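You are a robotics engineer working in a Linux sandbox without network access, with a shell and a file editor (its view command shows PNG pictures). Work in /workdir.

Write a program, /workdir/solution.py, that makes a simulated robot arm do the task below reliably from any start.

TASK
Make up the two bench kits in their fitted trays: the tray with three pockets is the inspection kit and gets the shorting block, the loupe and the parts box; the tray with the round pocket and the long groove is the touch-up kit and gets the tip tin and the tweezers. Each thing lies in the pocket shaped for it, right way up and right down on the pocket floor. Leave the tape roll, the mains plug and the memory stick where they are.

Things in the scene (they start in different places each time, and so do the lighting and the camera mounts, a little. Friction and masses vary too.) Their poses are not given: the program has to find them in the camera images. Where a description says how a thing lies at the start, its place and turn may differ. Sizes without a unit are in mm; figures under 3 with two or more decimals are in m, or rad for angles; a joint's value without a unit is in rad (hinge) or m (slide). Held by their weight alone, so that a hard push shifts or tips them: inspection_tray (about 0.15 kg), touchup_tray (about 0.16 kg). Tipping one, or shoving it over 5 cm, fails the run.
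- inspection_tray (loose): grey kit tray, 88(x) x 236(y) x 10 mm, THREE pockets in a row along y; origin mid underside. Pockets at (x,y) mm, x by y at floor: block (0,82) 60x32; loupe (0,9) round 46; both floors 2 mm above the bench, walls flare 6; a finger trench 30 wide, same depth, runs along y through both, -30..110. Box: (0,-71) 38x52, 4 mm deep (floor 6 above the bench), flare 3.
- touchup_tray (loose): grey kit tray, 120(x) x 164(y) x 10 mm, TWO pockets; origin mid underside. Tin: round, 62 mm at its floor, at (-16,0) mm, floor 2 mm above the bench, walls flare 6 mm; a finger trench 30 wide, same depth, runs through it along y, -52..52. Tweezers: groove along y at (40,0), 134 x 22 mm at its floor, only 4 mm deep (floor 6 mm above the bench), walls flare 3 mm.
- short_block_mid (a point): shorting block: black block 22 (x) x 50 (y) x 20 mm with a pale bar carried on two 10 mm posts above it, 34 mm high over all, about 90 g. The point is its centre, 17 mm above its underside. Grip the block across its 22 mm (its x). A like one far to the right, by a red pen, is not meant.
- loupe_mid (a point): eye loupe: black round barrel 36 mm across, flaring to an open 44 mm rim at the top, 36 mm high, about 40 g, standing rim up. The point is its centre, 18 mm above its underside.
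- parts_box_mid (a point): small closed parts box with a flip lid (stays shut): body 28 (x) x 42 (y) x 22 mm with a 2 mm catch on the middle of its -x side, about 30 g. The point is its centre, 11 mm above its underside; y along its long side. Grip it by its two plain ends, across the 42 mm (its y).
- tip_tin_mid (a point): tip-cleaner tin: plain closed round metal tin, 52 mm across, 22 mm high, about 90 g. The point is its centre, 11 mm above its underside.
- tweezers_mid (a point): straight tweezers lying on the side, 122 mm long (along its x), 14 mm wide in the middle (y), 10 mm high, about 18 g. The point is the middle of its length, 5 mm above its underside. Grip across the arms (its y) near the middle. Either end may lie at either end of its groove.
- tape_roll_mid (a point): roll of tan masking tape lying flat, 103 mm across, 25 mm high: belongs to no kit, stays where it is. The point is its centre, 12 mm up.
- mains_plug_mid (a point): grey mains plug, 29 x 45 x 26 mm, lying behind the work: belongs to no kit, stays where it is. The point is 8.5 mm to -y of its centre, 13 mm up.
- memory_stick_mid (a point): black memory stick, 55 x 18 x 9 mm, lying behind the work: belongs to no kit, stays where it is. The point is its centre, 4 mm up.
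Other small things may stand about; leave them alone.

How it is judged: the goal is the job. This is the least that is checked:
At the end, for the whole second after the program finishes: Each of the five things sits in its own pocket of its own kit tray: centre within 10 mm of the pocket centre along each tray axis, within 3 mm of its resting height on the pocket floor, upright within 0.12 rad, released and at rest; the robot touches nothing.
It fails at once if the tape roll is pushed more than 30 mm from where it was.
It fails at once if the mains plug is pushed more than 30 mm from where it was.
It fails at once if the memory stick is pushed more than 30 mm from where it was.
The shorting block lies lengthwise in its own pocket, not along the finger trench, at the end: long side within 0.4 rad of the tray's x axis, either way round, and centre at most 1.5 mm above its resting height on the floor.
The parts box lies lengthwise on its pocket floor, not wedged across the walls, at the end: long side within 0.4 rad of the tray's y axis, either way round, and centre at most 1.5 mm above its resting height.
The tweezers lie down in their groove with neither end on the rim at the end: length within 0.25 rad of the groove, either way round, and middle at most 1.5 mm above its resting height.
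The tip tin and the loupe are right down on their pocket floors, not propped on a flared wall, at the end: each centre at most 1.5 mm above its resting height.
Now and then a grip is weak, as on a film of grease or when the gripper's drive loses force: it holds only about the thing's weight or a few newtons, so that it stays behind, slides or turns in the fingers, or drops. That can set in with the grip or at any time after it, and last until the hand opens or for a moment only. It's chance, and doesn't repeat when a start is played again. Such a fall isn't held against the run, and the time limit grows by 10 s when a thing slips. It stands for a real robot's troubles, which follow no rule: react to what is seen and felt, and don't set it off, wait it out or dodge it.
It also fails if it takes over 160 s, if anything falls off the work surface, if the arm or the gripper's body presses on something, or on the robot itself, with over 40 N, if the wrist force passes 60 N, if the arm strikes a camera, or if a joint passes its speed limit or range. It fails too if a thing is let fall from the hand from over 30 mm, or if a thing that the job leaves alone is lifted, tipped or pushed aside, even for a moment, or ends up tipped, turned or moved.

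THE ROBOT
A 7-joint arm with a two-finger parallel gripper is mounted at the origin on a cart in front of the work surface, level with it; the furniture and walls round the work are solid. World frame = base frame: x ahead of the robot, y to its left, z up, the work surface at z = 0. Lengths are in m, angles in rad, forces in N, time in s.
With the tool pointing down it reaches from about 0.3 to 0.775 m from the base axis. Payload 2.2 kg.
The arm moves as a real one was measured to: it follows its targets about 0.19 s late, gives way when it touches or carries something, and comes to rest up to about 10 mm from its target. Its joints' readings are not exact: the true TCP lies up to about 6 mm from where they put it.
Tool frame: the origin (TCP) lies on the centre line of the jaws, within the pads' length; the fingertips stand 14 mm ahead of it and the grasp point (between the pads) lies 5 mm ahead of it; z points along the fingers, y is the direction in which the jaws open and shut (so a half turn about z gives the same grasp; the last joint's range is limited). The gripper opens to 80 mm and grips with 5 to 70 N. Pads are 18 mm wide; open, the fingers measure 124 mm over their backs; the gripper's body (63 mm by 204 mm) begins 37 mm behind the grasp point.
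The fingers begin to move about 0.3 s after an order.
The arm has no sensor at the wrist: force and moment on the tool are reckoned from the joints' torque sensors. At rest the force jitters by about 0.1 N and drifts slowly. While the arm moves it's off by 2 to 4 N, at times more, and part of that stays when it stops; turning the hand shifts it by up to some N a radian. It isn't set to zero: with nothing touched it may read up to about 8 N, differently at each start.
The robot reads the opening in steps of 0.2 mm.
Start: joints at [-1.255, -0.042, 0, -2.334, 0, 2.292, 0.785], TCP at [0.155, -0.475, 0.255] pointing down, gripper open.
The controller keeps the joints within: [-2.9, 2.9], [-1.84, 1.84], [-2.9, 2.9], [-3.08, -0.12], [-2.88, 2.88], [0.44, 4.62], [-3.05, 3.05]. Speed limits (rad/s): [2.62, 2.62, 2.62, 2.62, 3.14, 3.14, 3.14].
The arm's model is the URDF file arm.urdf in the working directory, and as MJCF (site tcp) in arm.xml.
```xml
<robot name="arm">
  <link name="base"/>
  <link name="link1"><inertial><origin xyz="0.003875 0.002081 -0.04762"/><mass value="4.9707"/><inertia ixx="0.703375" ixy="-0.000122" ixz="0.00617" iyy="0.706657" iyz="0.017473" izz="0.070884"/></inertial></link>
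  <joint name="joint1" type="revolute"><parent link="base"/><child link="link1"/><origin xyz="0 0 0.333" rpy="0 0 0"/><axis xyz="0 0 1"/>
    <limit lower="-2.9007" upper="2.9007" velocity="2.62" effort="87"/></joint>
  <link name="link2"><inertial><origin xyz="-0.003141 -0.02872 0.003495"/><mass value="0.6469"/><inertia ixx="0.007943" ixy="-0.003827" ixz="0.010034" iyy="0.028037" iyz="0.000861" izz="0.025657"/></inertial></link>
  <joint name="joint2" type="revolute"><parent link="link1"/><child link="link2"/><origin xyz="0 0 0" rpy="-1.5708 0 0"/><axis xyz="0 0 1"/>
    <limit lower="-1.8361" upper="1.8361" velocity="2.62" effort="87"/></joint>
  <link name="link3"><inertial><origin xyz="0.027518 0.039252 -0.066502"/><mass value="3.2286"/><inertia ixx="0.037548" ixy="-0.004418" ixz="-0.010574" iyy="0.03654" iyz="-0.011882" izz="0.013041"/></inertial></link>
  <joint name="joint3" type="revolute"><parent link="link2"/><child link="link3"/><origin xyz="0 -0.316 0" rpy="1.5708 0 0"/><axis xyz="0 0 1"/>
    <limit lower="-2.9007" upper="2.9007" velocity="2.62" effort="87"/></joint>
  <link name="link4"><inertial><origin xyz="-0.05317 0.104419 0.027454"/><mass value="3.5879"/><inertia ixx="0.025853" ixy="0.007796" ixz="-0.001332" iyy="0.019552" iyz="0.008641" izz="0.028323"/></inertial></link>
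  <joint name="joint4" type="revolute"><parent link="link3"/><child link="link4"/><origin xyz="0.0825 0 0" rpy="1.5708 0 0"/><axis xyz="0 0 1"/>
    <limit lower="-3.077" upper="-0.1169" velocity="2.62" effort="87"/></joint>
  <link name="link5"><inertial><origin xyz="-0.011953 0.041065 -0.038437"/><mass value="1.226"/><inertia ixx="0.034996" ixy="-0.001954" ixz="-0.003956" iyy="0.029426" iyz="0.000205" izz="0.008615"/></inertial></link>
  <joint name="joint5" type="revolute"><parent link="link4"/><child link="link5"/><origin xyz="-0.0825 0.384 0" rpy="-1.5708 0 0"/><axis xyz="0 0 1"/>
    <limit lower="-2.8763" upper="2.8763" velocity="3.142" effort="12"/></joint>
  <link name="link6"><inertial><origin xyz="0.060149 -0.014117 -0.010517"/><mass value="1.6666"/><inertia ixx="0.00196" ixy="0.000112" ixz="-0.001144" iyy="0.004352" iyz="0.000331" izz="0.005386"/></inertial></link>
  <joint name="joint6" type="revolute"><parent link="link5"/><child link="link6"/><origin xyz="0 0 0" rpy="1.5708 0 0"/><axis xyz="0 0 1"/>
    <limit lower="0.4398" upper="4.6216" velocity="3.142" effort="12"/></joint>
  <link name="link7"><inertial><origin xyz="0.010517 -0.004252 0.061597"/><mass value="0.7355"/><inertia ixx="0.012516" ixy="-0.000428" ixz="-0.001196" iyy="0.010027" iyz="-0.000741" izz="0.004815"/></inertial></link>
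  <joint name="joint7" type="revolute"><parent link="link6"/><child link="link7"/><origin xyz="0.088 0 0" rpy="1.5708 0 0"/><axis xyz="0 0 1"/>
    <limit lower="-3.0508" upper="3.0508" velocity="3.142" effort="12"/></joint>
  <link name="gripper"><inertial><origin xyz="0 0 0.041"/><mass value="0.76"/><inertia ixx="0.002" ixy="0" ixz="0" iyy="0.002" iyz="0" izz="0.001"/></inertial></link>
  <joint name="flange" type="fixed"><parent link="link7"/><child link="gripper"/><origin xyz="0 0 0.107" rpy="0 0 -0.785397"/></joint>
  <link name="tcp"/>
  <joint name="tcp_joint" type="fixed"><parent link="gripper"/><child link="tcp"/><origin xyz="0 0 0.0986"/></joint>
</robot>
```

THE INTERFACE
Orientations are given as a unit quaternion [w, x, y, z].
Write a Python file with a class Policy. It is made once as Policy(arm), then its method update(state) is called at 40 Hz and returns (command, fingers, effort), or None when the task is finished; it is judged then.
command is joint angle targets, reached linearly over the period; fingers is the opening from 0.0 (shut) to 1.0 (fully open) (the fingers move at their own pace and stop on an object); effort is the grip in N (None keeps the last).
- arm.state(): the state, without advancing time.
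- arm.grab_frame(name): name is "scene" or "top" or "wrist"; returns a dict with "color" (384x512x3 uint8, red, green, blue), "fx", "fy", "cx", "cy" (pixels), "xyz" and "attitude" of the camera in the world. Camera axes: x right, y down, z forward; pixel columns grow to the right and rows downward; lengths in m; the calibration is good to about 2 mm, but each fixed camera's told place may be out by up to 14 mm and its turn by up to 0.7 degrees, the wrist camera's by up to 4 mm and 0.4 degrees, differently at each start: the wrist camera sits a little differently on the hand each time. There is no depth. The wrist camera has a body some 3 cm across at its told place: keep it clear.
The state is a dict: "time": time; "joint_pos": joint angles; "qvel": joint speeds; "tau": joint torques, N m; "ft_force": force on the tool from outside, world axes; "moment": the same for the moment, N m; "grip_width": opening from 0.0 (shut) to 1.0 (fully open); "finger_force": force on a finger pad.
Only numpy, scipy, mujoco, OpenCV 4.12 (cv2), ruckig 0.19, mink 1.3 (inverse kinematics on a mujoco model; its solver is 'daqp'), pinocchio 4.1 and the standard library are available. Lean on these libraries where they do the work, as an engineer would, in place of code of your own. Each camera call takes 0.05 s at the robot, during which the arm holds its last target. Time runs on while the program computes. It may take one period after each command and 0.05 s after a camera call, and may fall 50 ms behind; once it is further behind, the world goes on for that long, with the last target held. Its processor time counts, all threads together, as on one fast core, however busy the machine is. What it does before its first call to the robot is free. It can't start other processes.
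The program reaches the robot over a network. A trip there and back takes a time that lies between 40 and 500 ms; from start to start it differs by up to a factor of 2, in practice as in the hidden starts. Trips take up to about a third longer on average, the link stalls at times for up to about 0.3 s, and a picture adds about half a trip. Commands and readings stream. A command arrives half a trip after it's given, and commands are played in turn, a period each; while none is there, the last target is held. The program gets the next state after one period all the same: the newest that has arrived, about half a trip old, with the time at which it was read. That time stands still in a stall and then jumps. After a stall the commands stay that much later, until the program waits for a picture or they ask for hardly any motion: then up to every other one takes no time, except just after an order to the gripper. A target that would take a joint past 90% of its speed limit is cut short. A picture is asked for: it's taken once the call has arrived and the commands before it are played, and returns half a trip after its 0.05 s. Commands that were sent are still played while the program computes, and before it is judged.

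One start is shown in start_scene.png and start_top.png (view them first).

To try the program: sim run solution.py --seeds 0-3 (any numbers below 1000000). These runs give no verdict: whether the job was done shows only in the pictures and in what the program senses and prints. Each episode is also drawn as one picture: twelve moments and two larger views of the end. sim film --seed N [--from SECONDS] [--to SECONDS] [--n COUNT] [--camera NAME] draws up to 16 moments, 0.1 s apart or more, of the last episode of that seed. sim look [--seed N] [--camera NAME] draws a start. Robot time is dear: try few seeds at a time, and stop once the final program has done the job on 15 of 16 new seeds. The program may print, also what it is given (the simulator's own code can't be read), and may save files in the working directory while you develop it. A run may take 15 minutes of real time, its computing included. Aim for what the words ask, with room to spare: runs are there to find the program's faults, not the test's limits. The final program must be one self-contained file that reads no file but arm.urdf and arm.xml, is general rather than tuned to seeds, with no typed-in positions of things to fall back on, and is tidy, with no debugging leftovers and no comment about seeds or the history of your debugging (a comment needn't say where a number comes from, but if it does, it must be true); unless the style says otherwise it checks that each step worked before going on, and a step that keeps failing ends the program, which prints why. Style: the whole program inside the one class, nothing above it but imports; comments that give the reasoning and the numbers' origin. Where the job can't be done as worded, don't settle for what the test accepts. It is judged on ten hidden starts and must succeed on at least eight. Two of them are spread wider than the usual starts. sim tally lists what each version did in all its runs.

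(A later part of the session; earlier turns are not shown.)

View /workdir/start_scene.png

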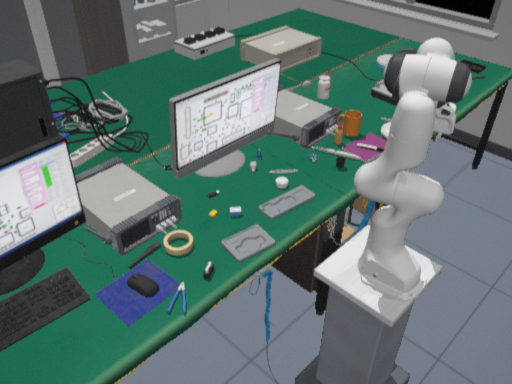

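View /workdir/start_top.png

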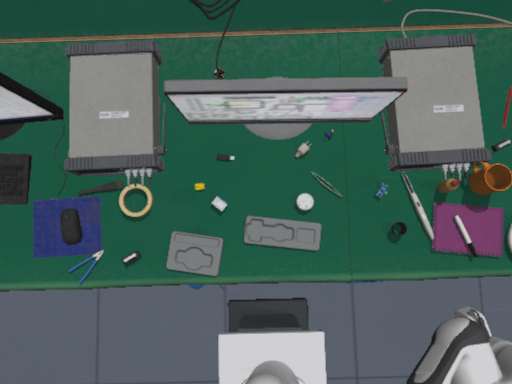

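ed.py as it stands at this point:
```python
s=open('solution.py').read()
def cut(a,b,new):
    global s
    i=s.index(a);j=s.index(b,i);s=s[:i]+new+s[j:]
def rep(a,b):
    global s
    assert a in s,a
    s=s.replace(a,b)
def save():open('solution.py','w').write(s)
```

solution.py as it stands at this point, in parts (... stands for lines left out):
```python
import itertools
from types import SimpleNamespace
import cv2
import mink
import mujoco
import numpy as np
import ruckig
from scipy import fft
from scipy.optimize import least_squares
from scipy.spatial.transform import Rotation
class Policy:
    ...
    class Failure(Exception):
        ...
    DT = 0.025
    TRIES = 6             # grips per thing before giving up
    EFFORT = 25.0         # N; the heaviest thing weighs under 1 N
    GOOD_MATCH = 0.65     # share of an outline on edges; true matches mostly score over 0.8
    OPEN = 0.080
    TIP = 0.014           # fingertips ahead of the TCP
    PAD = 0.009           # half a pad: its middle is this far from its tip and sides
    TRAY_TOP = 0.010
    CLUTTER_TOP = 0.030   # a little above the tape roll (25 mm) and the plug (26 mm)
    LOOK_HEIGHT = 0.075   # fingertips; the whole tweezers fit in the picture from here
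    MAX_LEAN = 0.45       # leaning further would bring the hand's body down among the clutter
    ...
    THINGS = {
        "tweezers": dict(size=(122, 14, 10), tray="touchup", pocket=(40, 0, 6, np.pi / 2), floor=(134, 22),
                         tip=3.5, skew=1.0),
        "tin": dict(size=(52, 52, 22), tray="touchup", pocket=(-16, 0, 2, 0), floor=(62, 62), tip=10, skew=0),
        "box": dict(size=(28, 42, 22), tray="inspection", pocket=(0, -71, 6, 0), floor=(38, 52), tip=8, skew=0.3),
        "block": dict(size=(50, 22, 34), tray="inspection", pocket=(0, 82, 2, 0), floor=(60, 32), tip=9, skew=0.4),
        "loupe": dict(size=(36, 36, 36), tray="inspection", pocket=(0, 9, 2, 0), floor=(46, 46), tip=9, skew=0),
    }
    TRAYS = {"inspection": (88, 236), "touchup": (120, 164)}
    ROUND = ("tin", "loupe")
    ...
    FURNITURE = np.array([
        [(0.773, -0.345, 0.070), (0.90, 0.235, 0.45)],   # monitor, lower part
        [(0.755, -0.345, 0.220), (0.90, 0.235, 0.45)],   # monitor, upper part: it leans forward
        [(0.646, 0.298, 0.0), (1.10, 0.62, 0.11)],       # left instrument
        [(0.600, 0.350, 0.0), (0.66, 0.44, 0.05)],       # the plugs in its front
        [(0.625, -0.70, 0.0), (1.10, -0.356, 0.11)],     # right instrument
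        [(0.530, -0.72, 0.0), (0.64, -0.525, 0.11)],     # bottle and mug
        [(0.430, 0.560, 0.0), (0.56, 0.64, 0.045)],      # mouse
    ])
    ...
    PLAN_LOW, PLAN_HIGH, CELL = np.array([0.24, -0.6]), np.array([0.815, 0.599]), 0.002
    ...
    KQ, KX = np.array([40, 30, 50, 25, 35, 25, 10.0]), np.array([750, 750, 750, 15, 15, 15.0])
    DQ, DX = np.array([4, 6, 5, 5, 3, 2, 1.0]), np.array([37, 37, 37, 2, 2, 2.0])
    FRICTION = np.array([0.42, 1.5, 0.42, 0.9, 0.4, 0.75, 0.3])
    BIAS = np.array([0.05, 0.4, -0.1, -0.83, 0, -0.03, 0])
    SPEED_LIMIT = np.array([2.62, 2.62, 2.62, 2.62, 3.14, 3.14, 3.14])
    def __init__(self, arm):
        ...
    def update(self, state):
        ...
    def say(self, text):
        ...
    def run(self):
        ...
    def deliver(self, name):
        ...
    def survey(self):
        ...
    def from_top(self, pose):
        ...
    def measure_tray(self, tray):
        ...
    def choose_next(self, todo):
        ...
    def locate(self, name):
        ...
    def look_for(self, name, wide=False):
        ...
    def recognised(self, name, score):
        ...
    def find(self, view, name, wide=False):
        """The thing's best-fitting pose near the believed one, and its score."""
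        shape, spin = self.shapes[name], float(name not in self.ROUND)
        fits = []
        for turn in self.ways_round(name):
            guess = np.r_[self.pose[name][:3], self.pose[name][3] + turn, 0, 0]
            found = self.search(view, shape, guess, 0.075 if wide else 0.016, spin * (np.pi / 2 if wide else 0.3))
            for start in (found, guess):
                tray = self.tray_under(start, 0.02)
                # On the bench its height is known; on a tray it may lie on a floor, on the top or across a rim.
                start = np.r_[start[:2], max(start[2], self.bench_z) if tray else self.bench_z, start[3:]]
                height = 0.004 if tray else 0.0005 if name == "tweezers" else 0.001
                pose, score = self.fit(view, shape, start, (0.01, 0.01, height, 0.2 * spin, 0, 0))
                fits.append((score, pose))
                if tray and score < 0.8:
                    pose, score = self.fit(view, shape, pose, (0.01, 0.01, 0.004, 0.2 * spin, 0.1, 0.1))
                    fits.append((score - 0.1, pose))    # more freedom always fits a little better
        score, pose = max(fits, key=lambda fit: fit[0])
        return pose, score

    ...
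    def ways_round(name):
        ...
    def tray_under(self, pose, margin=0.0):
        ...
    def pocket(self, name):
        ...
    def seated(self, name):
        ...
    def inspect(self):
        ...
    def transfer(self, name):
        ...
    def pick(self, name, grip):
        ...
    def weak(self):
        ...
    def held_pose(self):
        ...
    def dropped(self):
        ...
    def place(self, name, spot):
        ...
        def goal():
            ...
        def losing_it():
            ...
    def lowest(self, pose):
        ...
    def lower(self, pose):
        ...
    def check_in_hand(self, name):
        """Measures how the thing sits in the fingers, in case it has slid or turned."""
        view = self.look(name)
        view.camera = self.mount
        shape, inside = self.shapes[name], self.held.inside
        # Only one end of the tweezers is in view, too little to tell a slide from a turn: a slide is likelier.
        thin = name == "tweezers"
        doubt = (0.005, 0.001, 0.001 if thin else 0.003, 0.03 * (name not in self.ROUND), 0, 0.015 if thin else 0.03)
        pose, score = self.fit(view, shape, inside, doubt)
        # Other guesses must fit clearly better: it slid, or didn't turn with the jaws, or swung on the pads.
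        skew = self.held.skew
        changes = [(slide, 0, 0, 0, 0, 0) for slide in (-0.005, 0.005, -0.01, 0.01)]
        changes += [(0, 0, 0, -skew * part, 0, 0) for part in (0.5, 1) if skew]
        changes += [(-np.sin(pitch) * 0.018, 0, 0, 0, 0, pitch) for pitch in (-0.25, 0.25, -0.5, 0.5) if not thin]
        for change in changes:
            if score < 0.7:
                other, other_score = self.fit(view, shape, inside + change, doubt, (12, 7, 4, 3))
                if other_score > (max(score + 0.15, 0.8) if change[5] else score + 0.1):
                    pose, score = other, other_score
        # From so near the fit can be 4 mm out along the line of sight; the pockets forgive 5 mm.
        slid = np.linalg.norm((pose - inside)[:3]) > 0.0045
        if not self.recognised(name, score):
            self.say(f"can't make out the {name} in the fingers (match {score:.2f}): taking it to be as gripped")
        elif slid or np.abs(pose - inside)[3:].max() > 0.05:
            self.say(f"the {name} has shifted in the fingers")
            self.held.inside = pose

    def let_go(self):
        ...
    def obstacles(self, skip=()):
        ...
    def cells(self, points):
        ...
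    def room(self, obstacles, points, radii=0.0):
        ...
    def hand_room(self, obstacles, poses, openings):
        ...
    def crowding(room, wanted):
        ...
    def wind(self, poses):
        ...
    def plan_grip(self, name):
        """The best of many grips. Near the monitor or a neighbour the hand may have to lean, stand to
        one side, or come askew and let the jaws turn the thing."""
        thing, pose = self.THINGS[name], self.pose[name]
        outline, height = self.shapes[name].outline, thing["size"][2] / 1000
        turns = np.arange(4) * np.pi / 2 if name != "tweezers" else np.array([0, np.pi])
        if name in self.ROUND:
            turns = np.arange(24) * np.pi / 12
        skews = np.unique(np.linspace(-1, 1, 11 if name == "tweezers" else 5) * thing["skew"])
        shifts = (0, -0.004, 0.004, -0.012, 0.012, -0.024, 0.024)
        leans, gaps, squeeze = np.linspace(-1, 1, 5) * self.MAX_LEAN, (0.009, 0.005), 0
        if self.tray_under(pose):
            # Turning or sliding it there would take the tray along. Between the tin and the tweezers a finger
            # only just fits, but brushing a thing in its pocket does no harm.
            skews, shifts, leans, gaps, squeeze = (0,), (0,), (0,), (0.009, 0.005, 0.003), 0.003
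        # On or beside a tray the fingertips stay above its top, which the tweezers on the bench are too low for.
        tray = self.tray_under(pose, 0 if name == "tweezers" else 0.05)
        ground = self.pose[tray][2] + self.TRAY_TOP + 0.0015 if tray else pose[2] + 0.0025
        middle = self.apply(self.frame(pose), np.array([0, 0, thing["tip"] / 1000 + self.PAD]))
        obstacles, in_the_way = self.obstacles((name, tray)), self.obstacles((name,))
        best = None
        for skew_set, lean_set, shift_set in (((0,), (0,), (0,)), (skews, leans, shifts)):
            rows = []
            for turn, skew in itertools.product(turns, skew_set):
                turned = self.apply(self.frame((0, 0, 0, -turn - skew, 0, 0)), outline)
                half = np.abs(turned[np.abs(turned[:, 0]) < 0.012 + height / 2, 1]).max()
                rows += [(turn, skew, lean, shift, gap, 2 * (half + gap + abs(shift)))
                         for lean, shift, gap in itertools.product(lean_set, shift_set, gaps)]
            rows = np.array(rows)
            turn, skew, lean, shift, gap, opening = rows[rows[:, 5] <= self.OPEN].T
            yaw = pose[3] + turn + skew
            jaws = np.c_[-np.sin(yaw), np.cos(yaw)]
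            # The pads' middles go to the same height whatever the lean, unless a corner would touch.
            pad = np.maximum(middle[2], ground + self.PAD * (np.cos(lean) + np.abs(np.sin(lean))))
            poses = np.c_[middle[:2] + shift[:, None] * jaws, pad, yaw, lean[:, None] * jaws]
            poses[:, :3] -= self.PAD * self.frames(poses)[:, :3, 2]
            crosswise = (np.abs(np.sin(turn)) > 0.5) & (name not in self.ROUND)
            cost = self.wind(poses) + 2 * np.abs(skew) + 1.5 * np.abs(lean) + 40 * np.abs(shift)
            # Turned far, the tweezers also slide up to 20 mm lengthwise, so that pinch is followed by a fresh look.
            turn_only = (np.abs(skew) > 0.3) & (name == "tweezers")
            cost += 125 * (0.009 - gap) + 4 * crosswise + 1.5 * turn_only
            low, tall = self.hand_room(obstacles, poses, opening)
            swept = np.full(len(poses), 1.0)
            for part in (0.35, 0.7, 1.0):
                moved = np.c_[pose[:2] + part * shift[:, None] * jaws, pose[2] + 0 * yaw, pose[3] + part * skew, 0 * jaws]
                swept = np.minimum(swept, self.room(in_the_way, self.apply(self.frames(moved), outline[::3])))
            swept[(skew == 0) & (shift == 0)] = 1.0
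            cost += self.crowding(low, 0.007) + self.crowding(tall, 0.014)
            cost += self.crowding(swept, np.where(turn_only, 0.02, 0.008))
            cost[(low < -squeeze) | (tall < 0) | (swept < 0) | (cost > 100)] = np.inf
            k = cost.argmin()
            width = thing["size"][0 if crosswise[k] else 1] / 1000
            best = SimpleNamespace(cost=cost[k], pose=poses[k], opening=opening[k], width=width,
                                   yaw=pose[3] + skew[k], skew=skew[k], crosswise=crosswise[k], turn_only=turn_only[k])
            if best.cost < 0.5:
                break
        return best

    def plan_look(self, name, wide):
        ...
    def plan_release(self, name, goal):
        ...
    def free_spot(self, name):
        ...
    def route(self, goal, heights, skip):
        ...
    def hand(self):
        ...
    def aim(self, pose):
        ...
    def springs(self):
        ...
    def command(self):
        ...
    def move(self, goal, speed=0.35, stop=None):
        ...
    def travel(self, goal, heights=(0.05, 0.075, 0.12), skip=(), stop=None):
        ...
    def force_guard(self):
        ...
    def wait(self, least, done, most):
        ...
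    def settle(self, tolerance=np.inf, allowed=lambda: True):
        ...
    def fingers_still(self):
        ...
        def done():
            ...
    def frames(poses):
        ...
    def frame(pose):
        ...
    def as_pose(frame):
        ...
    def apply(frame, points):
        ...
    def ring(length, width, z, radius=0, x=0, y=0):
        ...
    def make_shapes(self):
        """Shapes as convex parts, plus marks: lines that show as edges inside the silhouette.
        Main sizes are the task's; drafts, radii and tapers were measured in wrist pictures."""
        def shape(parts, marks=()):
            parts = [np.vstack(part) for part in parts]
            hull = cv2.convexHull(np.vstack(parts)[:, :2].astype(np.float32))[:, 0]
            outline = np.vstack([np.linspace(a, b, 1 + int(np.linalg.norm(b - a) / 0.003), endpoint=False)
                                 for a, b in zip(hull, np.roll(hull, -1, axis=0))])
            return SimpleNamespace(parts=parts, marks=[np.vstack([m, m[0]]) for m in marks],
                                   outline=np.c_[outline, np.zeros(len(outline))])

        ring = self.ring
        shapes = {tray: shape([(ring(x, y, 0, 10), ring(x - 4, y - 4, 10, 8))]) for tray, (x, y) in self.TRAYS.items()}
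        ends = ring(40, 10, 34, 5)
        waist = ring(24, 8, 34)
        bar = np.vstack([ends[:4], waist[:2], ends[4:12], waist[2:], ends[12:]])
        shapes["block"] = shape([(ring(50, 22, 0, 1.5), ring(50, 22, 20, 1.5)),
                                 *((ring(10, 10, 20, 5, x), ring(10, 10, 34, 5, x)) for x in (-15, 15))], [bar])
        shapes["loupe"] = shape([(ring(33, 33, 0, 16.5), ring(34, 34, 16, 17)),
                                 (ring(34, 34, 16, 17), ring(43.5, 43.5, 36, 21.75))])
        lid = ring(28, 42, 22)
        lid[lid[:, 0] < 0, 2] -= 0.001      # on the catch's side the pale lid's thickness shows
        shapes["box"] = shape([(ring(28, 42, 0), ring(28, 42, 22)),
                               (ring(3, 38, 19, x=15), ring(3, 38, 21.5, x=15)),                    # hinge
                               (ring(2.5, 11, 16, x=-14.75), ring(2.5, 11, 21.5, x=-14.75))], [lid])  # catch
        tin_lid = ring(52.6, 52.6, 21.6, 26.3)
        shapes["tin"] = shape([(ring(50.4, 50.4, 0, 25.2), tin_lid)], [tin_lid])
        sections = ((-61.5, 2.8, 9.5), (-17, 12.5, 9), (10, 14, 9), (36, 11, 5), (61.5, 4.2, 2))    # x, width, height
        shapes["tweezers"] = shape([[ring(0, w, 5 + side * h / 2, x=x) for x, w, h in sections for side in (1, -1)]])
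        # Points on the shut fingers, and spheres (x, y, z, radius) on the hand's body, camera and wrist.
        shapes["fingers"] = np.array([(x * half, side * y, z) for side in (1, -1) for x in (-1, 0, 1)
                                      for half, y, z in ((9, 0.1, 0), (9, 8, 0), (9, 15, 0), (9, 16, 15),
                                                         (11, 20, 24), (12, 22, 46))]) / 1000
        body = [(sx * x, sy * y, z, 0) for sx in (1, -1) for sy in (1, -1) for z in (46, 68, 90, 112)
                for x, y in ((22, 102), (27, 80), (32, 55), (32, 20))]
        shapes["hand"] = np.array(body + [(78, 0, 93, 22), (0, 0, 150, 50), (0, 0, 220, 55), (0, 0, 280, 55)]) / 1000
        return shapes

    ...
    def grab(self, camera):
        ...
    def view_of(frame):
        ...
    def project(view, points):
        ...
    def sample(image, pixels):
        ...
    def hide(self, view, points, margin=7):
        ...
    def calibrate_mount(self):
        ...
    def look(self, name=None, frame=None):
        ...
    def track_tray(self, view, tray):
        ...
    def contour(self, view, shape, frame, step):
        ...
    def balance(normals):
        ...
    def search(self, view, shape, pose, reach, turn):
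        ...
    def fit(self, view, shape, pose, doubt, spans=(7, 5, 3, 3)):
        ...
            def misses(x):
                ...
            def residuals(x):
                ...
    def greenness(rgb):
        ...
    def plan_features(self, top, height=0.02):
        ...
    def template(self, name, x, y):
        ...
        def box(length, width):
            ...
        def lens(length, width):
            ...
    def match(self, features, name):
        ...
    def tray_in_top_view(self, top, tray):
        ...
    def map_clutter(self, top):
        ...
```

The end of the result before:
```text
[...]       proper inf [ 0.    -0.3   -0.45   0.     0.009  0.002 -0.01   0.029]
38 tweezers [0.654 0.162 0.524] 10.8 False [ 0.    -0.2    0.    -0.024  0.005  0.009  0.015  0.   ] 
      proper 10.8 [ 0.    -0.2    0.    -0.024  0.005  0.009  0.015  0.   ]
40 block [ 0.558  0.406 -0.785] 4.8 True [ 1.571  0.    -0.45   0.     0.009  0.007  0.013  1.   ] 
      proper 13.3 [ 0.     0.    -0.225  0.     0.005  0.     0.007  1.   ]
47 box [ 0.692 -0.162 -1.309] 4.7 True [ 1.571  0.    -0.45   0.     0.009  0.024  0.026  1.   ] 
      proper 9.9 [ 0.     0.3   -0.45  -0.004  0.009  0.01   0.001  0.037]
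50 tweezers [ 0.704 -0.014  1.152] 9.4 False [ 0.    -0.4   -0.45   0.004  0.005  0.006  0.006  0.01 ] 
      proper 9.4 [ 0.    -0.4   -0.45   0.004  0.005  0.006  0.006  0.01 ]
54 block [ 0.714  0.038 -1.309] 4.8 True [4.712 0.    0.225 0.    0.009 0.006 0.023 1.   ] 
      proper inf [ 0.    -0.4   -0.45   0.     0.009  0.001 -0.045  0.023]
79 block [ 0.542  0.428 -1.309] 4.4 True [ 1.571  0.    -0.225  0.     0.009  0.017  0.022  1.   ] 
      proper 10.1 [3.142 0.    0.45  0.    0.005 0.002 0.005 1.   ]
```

```bash
cd /workdir && sed -i 's/+ 4 \* crosswise/+ 6 * crosswise/' solution.py && rm runs/*; sim run dev.py --seeds 19,35,38,54 2>&1 | tail -80; grep -h -v "  fit" runs/*.txt | grep -i "PICK tw\|PICK block"
```

```text
seed 19: ran (91.14 s, 5.34 s of it while the program computed)
  peaks (forces smoothed over 0.04 s; joint_speed as a share of its limit): {'wrist_N': 5.05, 'joint_speed': 0.64}
  printed:
      20.6 s  tin seated
      33.5 s  box seated
      48.1 s  block seated
      59.9 s  loupe seated
      80.0 s  the tweezers has shifted in the fingers
      84.5 s  tweezers seated
      89.4 s  both kits are complete
    log 9336 delay 0.23
seed 35: ran (80.23 s, 5.47 s of it while the program computed)
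  peaks (forces smoothed over 0.04 s; joint_speed as a share of its limit): {'wrist_N': 10.32, 'joint_speed': 0.67}
  printed:
      18.0 s  tin seated
      30.6 s  box seated
      43.5 s  block seated
      56.8 s  loupe seated
      66.7 s  can't make out the tweezers in the fingers (match 0.29): taking it to be as gripped
      72.8 s  tweezers seated
      78.0 s  both kits are complete
    log 3775 delay 0.2
seed 38: ran (82.18 s, 5.68 s of it while the program computed)
  peaks (forces smoothed over 0.04 s; joint_speed as a share of its limit): {'wrist_N': 6.67, 'joint_speed': 0.68}
  printed:
      18.6 s  tin seated
      31.0 s  box seated
      46.1 s  block seated
      59.3 s  loupe seated
      73.8 s  tweezers seated
      80.7 s  loupe seated
      80.7 s  both kits are complete
    log 9901 delay 0.21
seed 54: ran (121.22 s, 6.26 s of it while the program computed)
  peaks (forces smoothed over 0.04 s; joint_speed as a share of its limit): {'wrist_N': 6.8, 'joint_speed': 0.6}
  printed:
      16.6 s  the tweezers has shifted in the fingers
      21.4 s  tweezers seated
      33.4 s  tin seated
      47.0 s  box seated
      52.8 s  bad grip on the loupe: 35 mm wide, 8 N
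      65.2 s  loupe seated
      76.8 s  no room to grip the block properly here: moving it to a free spot first
      96.6 s  block seated
     112.6 s  the tweezers has shifted in the fingers
     119.3 s  tweezers seated
     119.3 s  both kits are complete
    log 9382 delay 0.25
seed 19 drawn, picture: /workdir/pics/film_26_19.png
seed 35 drawn, picture: /workdir/pics/film_26_35.png
seed 38 drawn, picture: /workdir/pics/film_26_38.png
seed 54 drawn, picture: /workdir/pics/film_26_54.png
4 run
  33.2 PICK block 0.0 [ 639.3   87.6   11.3 1334.    -0.     0. ] skew 0.0 cross False 40
  58.8 PICK tweezers 5.6 [ 660.7 -140.     8.9 1457.2  447.1  -51. ] skew 0.0 cross False 72
  35.9 PICK block 0.1 [  646.6   138.2    11.3 -1421.7     0.      0. ] skew 0.0 cross False 40
  62.7 PICK tweezers 9.0 [ 550.   420.4    8.8  711.5  293.8 -340.8] skew -0.8 cross False 77
  70.8 PICK tweezers 2.9 [ 556.4  407.9    6.7  777.4  157.8 -160.4] skew 0.0 cross False 56
   8.5 PICK tweezers 0.0 [ 379.  -376.4    5.6 1202.9   -0.     0. ] skew 0.0 cross False 32
  69.1 PICK block 6.7 [ 719.3   42.9   11.6 3324.9   41.  -221.2] skew 0.0 cross True 68
  85.1 PICK block 0.0 [ 635.8   39.1   11.1 1756.3   -0.    -0. ] skew 0.0 cross False 40
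 104.5 PICK tweezers 7.6 [ 538.1  192.8   13.9 1449.2   -0.     0. ] skew 0.0 cross False 20
  33.9 PICK block 0.0 [ 489.6 -361.9   10.9   -1.2    0.     0. ] skew 0.0 cross False 40
  61.0 PICK tweezers 2.5 [ 661.4  169.7    8.4  547.7  234.3 -384.2] skew 0.0 cross False 24
```

```bash
cd /workdir && cp runs/*.pkl old/; grep -h "tweezers\|letgo" runs/9382.txt | cut -c1-130; grep -h "tweezers" runs/3775.txt | grep -v "  fit";grep -h "tweezers" runs/9336.txt | grep -v "  fit"; python inh.py 'runs/*.pkl' tweezers; python - <<'E'
import cv2,numpy as np
m=cv2.imread('/workdir/m.png')
e=[cv2.imread(f'/workdir/pics/film_26_{s}.png')[675:] for s in (19,35,38,54)]
e=np.vstack([np.hstack(e[:2]),np.hstack(e[2:])]);e=cv2.resize(e,(2000,750))
cv2.imwrite('/workdir/m.png',np.vstack([m,e]))
E
```

View /workdir/m.png

```text
   8.5   fit 5 tweezers [ 379.4 -376.     2.2 1177.7    0.     0. ] 0.59 d [  0.3  -1.5  -0.  -17.1   0.    0. ]
   8.5   fit 5 tweezers [ 382.8 -373.3    2.2 1170.     0.     0. ] 0.55 d [-0.3  1.2 -0.  18.   0.   0. ]
   8.5   fit 5 tweezers [ 379.  -376.4    2.1 4344.5    0.     0. ] 1.0 d [-0.1  0.1 -0.1  8.1  0.   0. ]
   8.5   fit 5 tweezers [ 379.3 -375.7    2.  4341.1    0.     0. ] 0.91 d [-3.8 -1.2 -0.2 47.6  0.   0. ]
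   8.5 PICK tweezers 0.0 [ 379.  -376.4    5.6 1202.9   -0.     0. ] skew 0.0 cross False 32
  16.6   fit 6 tweezers [   -4.3     0.3    -4.4 -3138.9     0.     -1.8] 0.74 d [-4.9  0.3 -0.   2.7  0.  -0.8]
  16.6 >> the tweezers has shifted in the fingers
  19.1  letgo err [ 0.2 -0.2  0.9] F [ 0.9 -1.6  2.1] 12.4 25.0
  21.4   fit 7 tweezers [  537.9   191.7     6.2 -1693.8     0.      0. ] 0.98 d [-0.7 -1.2 -3.2 -1.2  0.   0. ]
  21.4   fit 7 tweezers [  537.2   187.1     0.8 -1690.2     0.      0. ] 0.96 d [ 0.6  0.2 -8.6  2.4  0.   0. ]
  21.4   fit 7 tweezers [ 540.3  197.5    9.6 1409.2    0.     0. ] 0.79 d [-0.2  0.5  0.2  3.   0.   0. ]
  21.4   fit 7 tweezers [ 540.4  197.5    9.7 1409.     0.1   -7.9] 0.79 d [ 0.1 -0.   0.1 -0.1  0.1 -7.9]
  21.4   fit 7 tweezers [ 537.1  188.1    8.5 1468.9    0.     0. ] 0.53 d [ 0.5  1.2 -0.9 19.9  0.   0. ]
  21.4   fit 7 tweezers [ 537.   188.1    7.9 1466.7    9.    10.7] 0.55 d [-0.1  0.  -0.6 -2.2  9.  10.7]
  21.4 POCKET tweezers [    4.7    -1.     -1.6 -3140.8    -0.      0. ] True
  21.4 >> tweezers seated
  31.3  letgo err [ 0.7 -0.2  1.9] F [-2.  -1.4  2.7] 51.4 25.0
  45.0  letgo err [0.5 0.1 1.8] F [-2.  -1.7  3.5] 42.2 25.0
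  52.8  letgo err [ 0.6 -0.1  0.5] F [-2.  -1.1  0.2] 35.0 8.1
  63.0  letgo err [0.2 0.3 0.7] F [-3.5  0.3  2.8] 35.3 22.7
  81.5  letgo err [-0.6  0.2  1.1] F [-2.3 -1.7  1.5] 49.5 25.0
  94.5  letgo err [-0.2 -0.  -0.3] F [-3.2 -2.1  2.4] 21.7 25.0
 102.7   fit 24 tweezers [  539.4   195.5     8.2 -1689.9     0.      0. ] 0.95 d [-0.5 -0.2  2.   3.9  0.   0. ]
 102.7   fit 24 tweezers [  539.5   193.8     2.3 -1693.6     0.      0. ] 0.9 d [ 1.6  2.1 -3.8  0.2  0.   0. ]
 102.7   fit 24 tweezers [ 540.3  196.7    8.9 1427.8    0.     0. ] 0.77 d [  0.4   1.    2.7 -20.    0.    0. ]
 102.7   fit 24 tweezers [ 540.5  196.6    9.  1422.    -2.3   -4.2] 0.72 d [ 0.2 -0.1  0.2 -5.8 -2.3 -4.2]
 102.7   fit 24 tweezers [ 538.5  195.     2.7 1475.6    0.     0. ] 0.7 d [ 0.6  3.3 -3.5 27.8  0.   0. ]
 102.7   fit 24 tweezers [ 538.6  194.8    2.  1477.6   -5.5   -0.4] 0.69 d [ 0.1 -0.1 -0.7  2.  -5.5 -0.4]
 102.7 POCKET tweezers [    6.3    -0.7    -0.5 -3136.9    -0.      0. ] False
 104.5   fit 25 tweezers [  538.1   192.8     7.3 -1692.4     0.      0. ] 0.88 d [ 0.6  1.3 -0.8 -2.4  0.   0. ]
 104.5   fit 25 tweezers [  538.1   192.8     7.4 -1692.2     0.      0. ] 0.88 d [-1.3 -2.7 -0.8 -2.3  0.   0. ]
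 104.5   fit 25 tweezers [ 538.3  194.3    7.  1449.4    0.     0. ] 0.7 d [  0.9   0.7  -1.2 -45.1   0.    0. ]
 104.5   fit 25 tweezers [ 538.2  194.1    6.8 1445.1   11.4    2.6] 0.78 d [-0.1 -0.2 -0.1 -4.3 11.4  2.6]
 104.5   fit 25 tweezers [ 538.3  194.3    7.  1448.4    0.     0. ] 0.69 d [-1.1 -1.2 -1.2 -3.3  0.   0. ]
 104.5   fit 25 tweezers [ 538.2  194.1    6.8 1444.9   11.4    2.2] 0.78 d [-0.1 -0.2 -0.1 -3.4 11.4  2.2]
 104.5 POCKET tweezers [   6.1   -0.6   -1.1 3141.3   -0.     0. ] False
 104.5 PICK tweezers 7.6 [ 538.1  192.8   13.9 1449.2   -0.     0. ] skew 0.0 cross False 20
 112.6   fit 26 tweezers [   -6.6     0.2    -7.7 -3136.2     0.      0. ] 0.74 d [-5.6  0.2 -0.   5.4  0.  -0.9]
 112.6 >> the tweezers has shifted in the fingers
 117.0  letgo err [ 0.3 -0.1  1.2] F [ 0.2 -0.4  2.9] 11.9 25.0
 119.3   fit 27 tweezers [  538.1   190.      5.9 -1681.1     0.      0. ] 0.94 d [-0.8  0.5 -1.4 13.5  0.   0. ]
 119.3   fit 27 tweezers [  538.1   190.      5.8 -1681.2     0.      0. ] 0.94 d [ 1.2  4.5 -1.4 13.4  0.   0. ]
 119.3   fit 27 tweezers [ 539.7  197.5    9.6 1404.5    0.     0. ] 0.68 d [ 0.8 -0.1  2.4  0.4  0.   0. ]
 119.3   fit 27 tweezers [ 539.8  197.4    9.8 1405.3   -5.8   -2.3] 0.67 d [ 0.  -0.   0.2  0.7 -5.8 -2.3]
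 119.3   fit 27 tweezers [ 536.9  179.1    4.8 1454.9    0.     0. ] 0.68 d [-0.1 -6.5 -2.4  7.9  0.   0. ]
 119.3   fit 27 tweezers [ 536.7  177.9    3.1 1455.3   30.1   -1.6] 0.65 d [-0.2 -1.1 -1.7  0.4 30.1 -1.6]
 119.3 POCKET tweezers [    3.1    -1.5    -1.8 -3127.4    -0.      0. ] True
 119.3 >> tweezers seated
  58.8 PICK tweezers 5.6 [ 660.7 -140.     8.9 1457.2  447.1  -51. ] skew 0.0 cross False 72
  66.7 >> can't make out the tweezers in the fingers (match 0.29): taking it to be as gripped
  72.8 POCKET tweezers [  -0.7   -1.4   -1.9 3051.6   -0.     0. ] True
  72.8 >> tweezers seated
  75.5 POCKET tweezers [  -0.8   -1.8   -8.2 3041.6   -0.     0. ] True
  62.7 PICK tweezers 9.0 [ 550.   420.4    8.8  711.5  293.8 -340.8] skew -0.8 cross False 77
  70.8 PICK tweezers 2.9 [ 556.4  407.9    6.7  777.4  157.8 -160.4] skew 0.0 cross False 56
  80.0 >> the tweezers has shifted in the fingers
  84.5 POCKET tweezers [ -1.6  -1.9  -1.8 -38.4  -0.    0. ] True
  84.5 >> tweezers seated
  87.1 POCKET tweezers [ -0.2  -2.   -3.5 -39.9  -0.    0. ] True
  66.7 s  can't make out the tweezers in the fingers (match 0.29): taking it to be as gripped
3775 18 tweezers [ 5. 29.  3.  4.  4.] [ 0.4  0.  -0.   0.3  0.  -0. ] [0. 0. 0. 0. 0. 0.] 0.78
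  80.0 s  the tweezers has shifted in the fingers
9336 19 tweezers [87.] [-4.5  0.1 -0.2 -6.9  0.   0.4] [-4.5  0.1 -0.2 -6.9  0.   0.4] 0.15
  16.6 s  the tweezers has shifted in the fingers
9382 6 tweezers [74.] [-4.9  0.3 -0.   2.7  0.  -0.8] [-4.9  0.3 -0.   2.7  0.  -0.8] 0.19
 112.6 s  the tweezers has shifted in the fingers
9382 26 tweezers [74.] [-5.6  0.2 -0.   5.4  0.  -0.9] [-5.6  0.2 -0.   5.4  0.  -0.9] 0.22
9901 18 tweezers [95.] [-1.8  0.  -0.3  1.3  0.  -0. ] [0. 0. 0. 0. 0. 0.] 0.24
```

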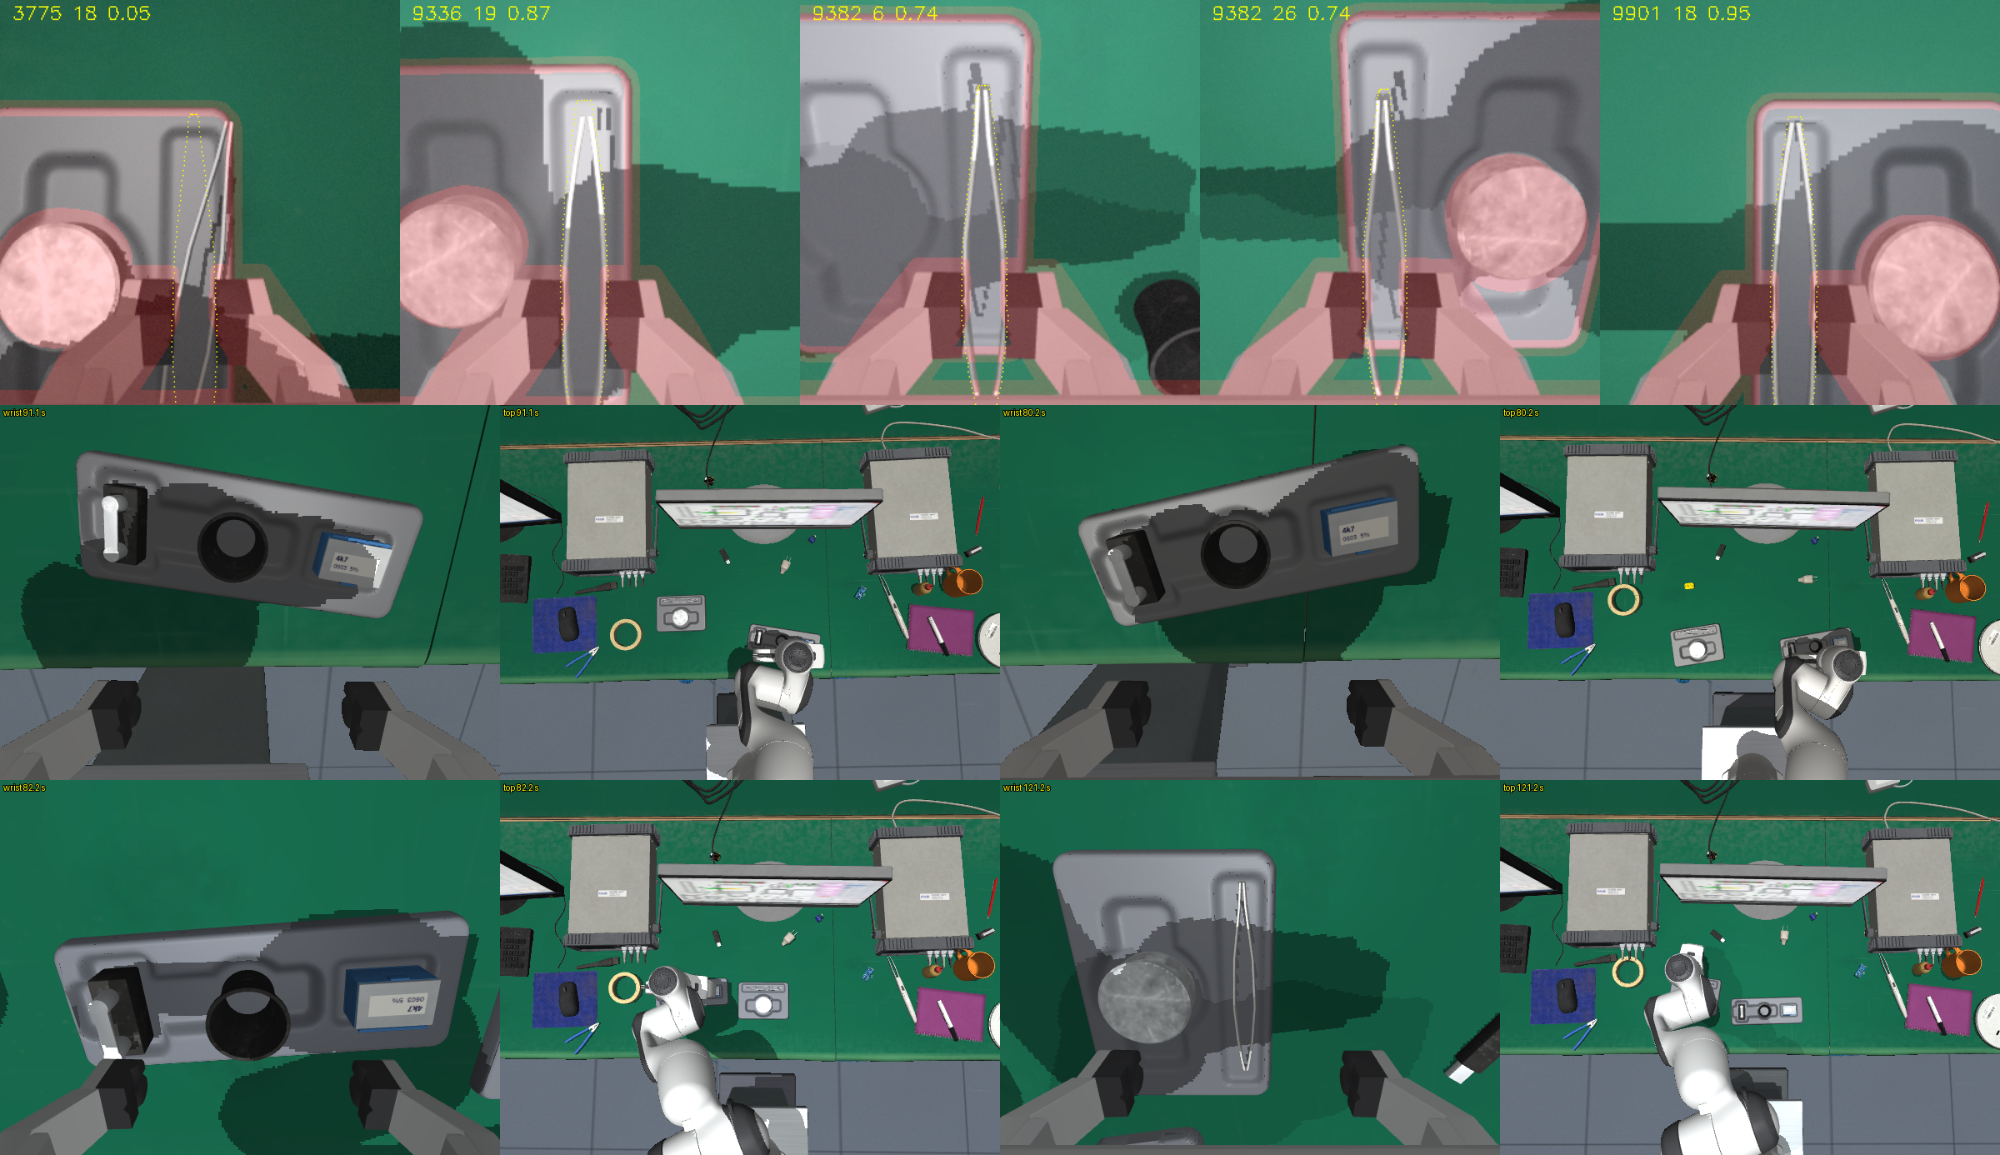

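```bash
cd /workdir && python - <<'E'
from ed import *
rep('''        shapes["tweezers"] = shape([[ring(0, w, 5 + side * h / 2, x=x) for x, w, h in sections for side in (1, -1)]])
''','''        # The face of their joined end is too dark to show, so the lower edge begins at the second section.
        shapes["tweezers"] = shape([[ring(0, w, 5 + h / 2, x=x) for x, w, h in sections] +
                                    [ring(0, w, 5 - h / 2, x=x) for x, w, h in sections[1:]]])
''')
rep('''        changes += [(0, 0, 0, -skew * part, 0, 0) for part in (0.5, 1) if skew]
''','''        changes += [(0, 0, 0, -skew * part, 0, 0) for part in (0.5, 1) if skew]
        changes += [(0, 0, 0, turn, 0, 0) for turn in (-0.07, 0.07, -0.14, 0.14) if thin]
''')
rep('''                pose, score = self.fit(view, shape, start, (0.01, 0.01, height, 0.2 * spin, 0, 0))
''','''                if name == "tweezers" and self.tray_under(start):   # too long for the deep pockets: 6 to 10 mm up
                    start[2], height = self.pose[tray][2] + 0.007, 0.001
                pose, score = self.fit(view, shape, start, (0.01, 0.01, height, 0.2 * spin, 0, 0))
''')
rep("pose, score = self.fit(view, shape, pose, (0.01, 0.01, 0.004, 0.2 * spin, 0.1, 0.1))","pose, score = self.fit(view, shape, pose, (0.01, 0.01, height, 0.2 * spin, 0.1, 0.1))")
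save()
E
python inh.py 'old/*.pkl' tweezers;  python replay.py 'old/*.pkl' tweezers | grep -v "held\|shifted"
```

```text
0131 6 tweezers [92.] [-1.   0.1 -0.2 -8.2  0.   1. ] [0. 0. 0. 0. 0. 0.] 0.44
1194 6 tweezers [87.] [-1.  -0.2 -0.2  9.1  0.   1. ] [0. 0. 0. 0. 0. 0.] 0.19
  68.6 s  the tweezers has shifted in the fingers
2311 18 tweezers [62. 63. 50. 74.] [-2.9 -0.3  0.   0.7  0.   0.1] [-20.3  -0.1   0.1  25.3   0.   -0.7] 1.37
2311 20 tweezers [60. 81.] [ 0.3  0.   0.1 -9.9  0.   1.7] [0. 0. 0. 0. 0. 0.] 0.44
2570 6 tweezers [92.] [-1.1 -0.1 -0.3  2.6  0.   0.1] [0. 0. 0. 0. 0. 0.] 0.28
  66.7 s  the tweezers has shifted in the fingers
3775 18 tweezers [ 5. 29.  3.  4.  4. 18. 12. 87.] [ 0.4  0.  -0.   0.3  0.  -0. ] [ -10.8    1.1    0.1 -170.     0.    -0.1] 1.62
4228 6 tweezers [83.] [ -1.3  -0.1  -0.  -11.8   0.    0.9] [0. 0. 0. 0. 0. 0.] 0.21
  15.1 s  the tweezers has shifted in the fingers
4573 6 tweezers [59. 78.] [ 0.3  0.1 -0.   4.1  0.   0. ] [-4.8  0.4 -0.   9.1  0.  -1.3] 0.36
5368 19 tweezers [86.] [ 0.5 -0.   0.3 13.   0.  10.8] [0. 0. 0. 0. 0. 0.] 0.14
5613 6 tweezers [86.] [-1.2  0.2 -0.2  0.5  0.  -0.4] [0. 0. 0. 0. 0. 0.] 0.17
  15.2 s  can't make out the tweezers in the fingers (match 0.63): taking it to be as gripped
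5832 6 tweezers [63. 64. 64. 41. 63. 63. 31. 11.  9.] [ 1.3  0.3 -0.1 10.4  0.  -0.5] [0. 0. 0. 0. 0. 0.] 2.35
6547 6 tweezers [96.] [-1.1  0.2 -0.1  4.6  0.   0.7] [0. 0. 0. 0. 0. 0.] 0.3
8709 7 tweezers [77.] [-3.2  0.4 -0.1  2.3  0.  -1.9] [0. 0. 0. 0. 0. 0.] 0.33
  80.0 s  the tweezers has shifted in the fingers
9336 19 tweezers [87.] [-4.5  0.1 -0.2 -6.9  0.   0.4] [-4.5  0.1 -0.2 -6.9  0.   0.4] 0.31
9382 6 tweezers [58. 82.] [ 0.5  0.1 -0.1 -6.4  0.   0.2] [0. 0. 0. 0. 0. 0.] 0.56
 112.6 s  the tweezers has shifted in the fingers
9382 26 tweezers [73.] [-4.7  0.2 -0.   2.4  0.   0. ] [-4.7  0.2 -0.   2.4  0.   0. ] 0.22
9901 18 tweezers [95.] [-1.8  0.  -0.3  1.3  0.  -0. ] [0. 0. 0. 0. 0. 0.] 0.15
9932 15 tweezers [80.] [ 0.   0.  -0.1 18.4  0.   0.4] [0. 0. 0. 0. 0. 0.] 0.18
0131 5 tweezers 1.0 [ 382.6  380.     2.2 1359.8    0.     0. ] 0.8
0131 7 tweezers 0.96 (array([ -1.5,  -0.6,   0.9, -33.2,  -0. ,   0. ]), np.True_) 1.78
0131 29 tweezers 0.9 (array([ -0.9,  -0.8,   0.2, -33.7,  -0. ,   0. ]), np.True_) 0.86
1194 5 tweezers 1.0 [ 450.  -388.1    0.3 -403.1    0.     0. ] 0.64
1194 7 tweezers 1.0 (array([  -0.2,    1.8,    0.6, 3128.1,   -0. ,    0. ]), np.True_) 0.95
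1194 21 tweezers 1.0 (array([  -0.7,    1.5,    0. , 3127.3,   -0. ,    0. ]), np.True_) 0.82
1194 24 tweezers 1.0 (array([  -0.6,    1.7,    0.1, 3130.5,   -0. ,    0. ]), np.True_) 0.85
2311 17 tweezers 1.0 [ 696.5  -78.9    2.5 4642.8    0.     0. ] 0.56
2311 19 tweezers 0.86 (array([    5.6,    -3.5,     0.9, -3052.5,    -0. ,     0. ]), np.False_) 1.03
2311 21 tweezers 0.85 (array([   1.2,   -0.9,    0.6, 3114.6,   38.6,   -3.8]), np.True_) 1.17
2311 22 tweezers 0.9 (array([   1.9,   -0.7,    0.6, 3120.9,   -0. ,    0. ]), np.True_) 0.9
2570 5 tweezers 1.0 [  583.3  -133.1    -0.5 -1090.      0.      0. ] 0.47
2570 7 tweezers 0.84 (array([   3. ,    0.9,    0.4, 3119.8,   -0. ,    0. ]), np.True_) 0.93
2570 23 tweezers 1.0 (array([  -0.2,    1.1,    0.1, 3124.2,   -0. ,    0. ]), np.True_) 0.73
3775 17 tweezers 1.0 [ 684.1 -146.6    2.3 4598.7    0.     0. ] 0.49
3775 19 tweezers 0.85 (array([   0.7,   -1.4,    0.4, 3042.8,   53.2,  -18.7]), np.True_) 1.1
3775 20 tweezers 0.82 (array([   1.3,   -1.4,    0.6, 3049.8,    2.8,   -1.4]), np.True_) 0.99
4228 5 tweezers 1.0 [383.3 366.3   1.9 951.1   0.    0. ] 0.51
4228 7 tweezers 0.97 (array([ -1. ,  -1. ,   0.5, -36.9,  -0. ,   0. ]), np.True_) 0.96
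4228 23 tweezers 0.88 (array([ -0.3,  -1.3,   0.5, -25.8,  -0. ,   0. ]), np.True_) 0.9
4573 5 tweezers 0.99 [ 616.4 -114.6    2.4 4284.2    0.     0. ] 0.61
4573 7 tweezers 0.84 (array([    1.1,    -0.4,     0.7, -3129.9,    14.8,   -89.5]), np.True_) 0.99
4573 21 tweezers 0.7 (array([  7.2,   0.4,   0.5,  27.3,  -5.9, 193.1]), np.False_) 1.15
5368 17 tweezers 0.91 [ 710.3  141.7    2.1 1083.1    0.     0. ] 0.53
5368 18 tweezers 0.8 [710.9 143.3   2.2 344.6   0.    0. ] 0.58
5368 20 tweezers 0.95 (array([-1.9, -1.4,  0.3, 24. , -0. ,  0. ]), np.True_) 0.98
5368 21 tweezers 0.93 (array([-2.5, -1.5,  0.3, 24.8, -0. ,  0. ]), np.True_) 0.78
5613 5 tweezers 1.0 [ 482.2 -301.8    2.   -86.7    0.     0. ] 0.6
5613 7 tweezers 0.94 (array([   0.5,   -0.2,    0.1, 3138.2,   -0. ,    0. ]), np.True_) 1.34
5832 5 tweezers 1.0 [ 440.6 -441.8    2.6 3472.9    0.     0. ] 0.5
  15.2 s  can't make out the tweezers in the fingers (match 0.63): taking it to be as gripped
5832 7 tweezers 0.95 (array([    0.7,    -0.8,     1. , -3122.1,    -0. ,     0. ]), np.True_) 0.84
5832 24 tweezers 0.95 (array([    0.2,    -0.3,     0.3, -3126.2,    -0. ,     0. ]), np.True_) 1.07
6547 5 tweezers 1.0 [  430.2  -358.9     2.1 -1061.2     0.      0. ] 0.87
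6547 7 tweezers 0.86 (array([   -0.5,     0.4,     1.5, -3129.5,    -0. ,     0. ]), np.True_) 1.19
6547 21 tweezers 0.96 (array([    0.5,     0.5,     0.3, -3135. ,    -0. ,     0. ]), np.True_) 0.87
8709 6 tweezers 1.0 [ 629.1 -265.6    3.  4613.6    0.     0. ] 0.53
8709 8 tweezers 0.84 (array([    6. ,    -0. ,     0.5, -3135.8,   -41.6,   -20.5]), np.True_) 1.48
8709 21 tweezers 0.88 (array([    6. ,     0.6,     0.2, -3131.9,    -0. ,     0. ]), np.False_) 0.95
8709 23 tweezers 0.79 (array([ 8.5, -1.5,  1.3, 25.3, -0. ,  0. ]), np.False_) 1.12
9336 17 tweezers 1.0 [ 544.4  420.9    2.4 1512.2    0.     0. ] 0.98
9336 18 tweezers 1.0 [546.6 415.    2.2 777.3   0.    0. ] 0.96
9336 20 tweezers 0.78 (array([  3.3,  -2. ,   1.1, -31.2,  -0.1,  52.7]), np.True_) 2.31
9336 21 tweezers 0.95 (array([  0.8,  -2.1,   0.5, -35.7,  -0. ,   0. ]), np.True_) 1.51
9382 5 tweezers 1.0 [ 379.4 -375.5    2.1 4341.2    0.     0. ] 0.54
9382 7 tweezers 0.94 (array([   5.5,   -1.2,    0.3, 3138.9,   -0. ,    0. ]), np.True_) 0.86
9382 24 tweezers 0.94 (array([    6.2,    -0.7,     0.3, -3137.9,    -0. ,     0. ]), np.False_) 0.9
9382 25 tweezers 0.79 (array([   5.2,   -1.2,    0.3, 3110. ,   15.9,  -60.2]), np.True_) 1.2
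9382 27 tweezers 0.92 (array([    4. ,    -1.5,     0.1, -3127.2,    -0. ,     0. ]), np.True_) 1.04
9901 17 tweezers 0.87 [658.1 167.6   2.  548.3   0.    0. ] 0.49
9901 19 tweezers 0.91 (array([    0.9,     1.3,     0.4, -3141.3,    -0. ,     0. ]), np.True_) 0.76
9901 20 tweezers 0.92 (array([   0.7,    1.3,    0.4, 3138.8,   -0. ,    0. ]), np.True_) 0.81
9932 14 tweezers 0.92 [ 640.   251.6    2.3 2452.2    0.     0. ] 0.48
9932 16 tweezers 0.99 (array([ 0.7,  0.3,  1.3, 48.1, -0. ,  0. ]), np.True_) 1.11
9932 23 tweezers 0.85 (array([  2. ,  -0.7,   0.3,  58.7, -98.1,  71.9]), np.False_) 1.39
```

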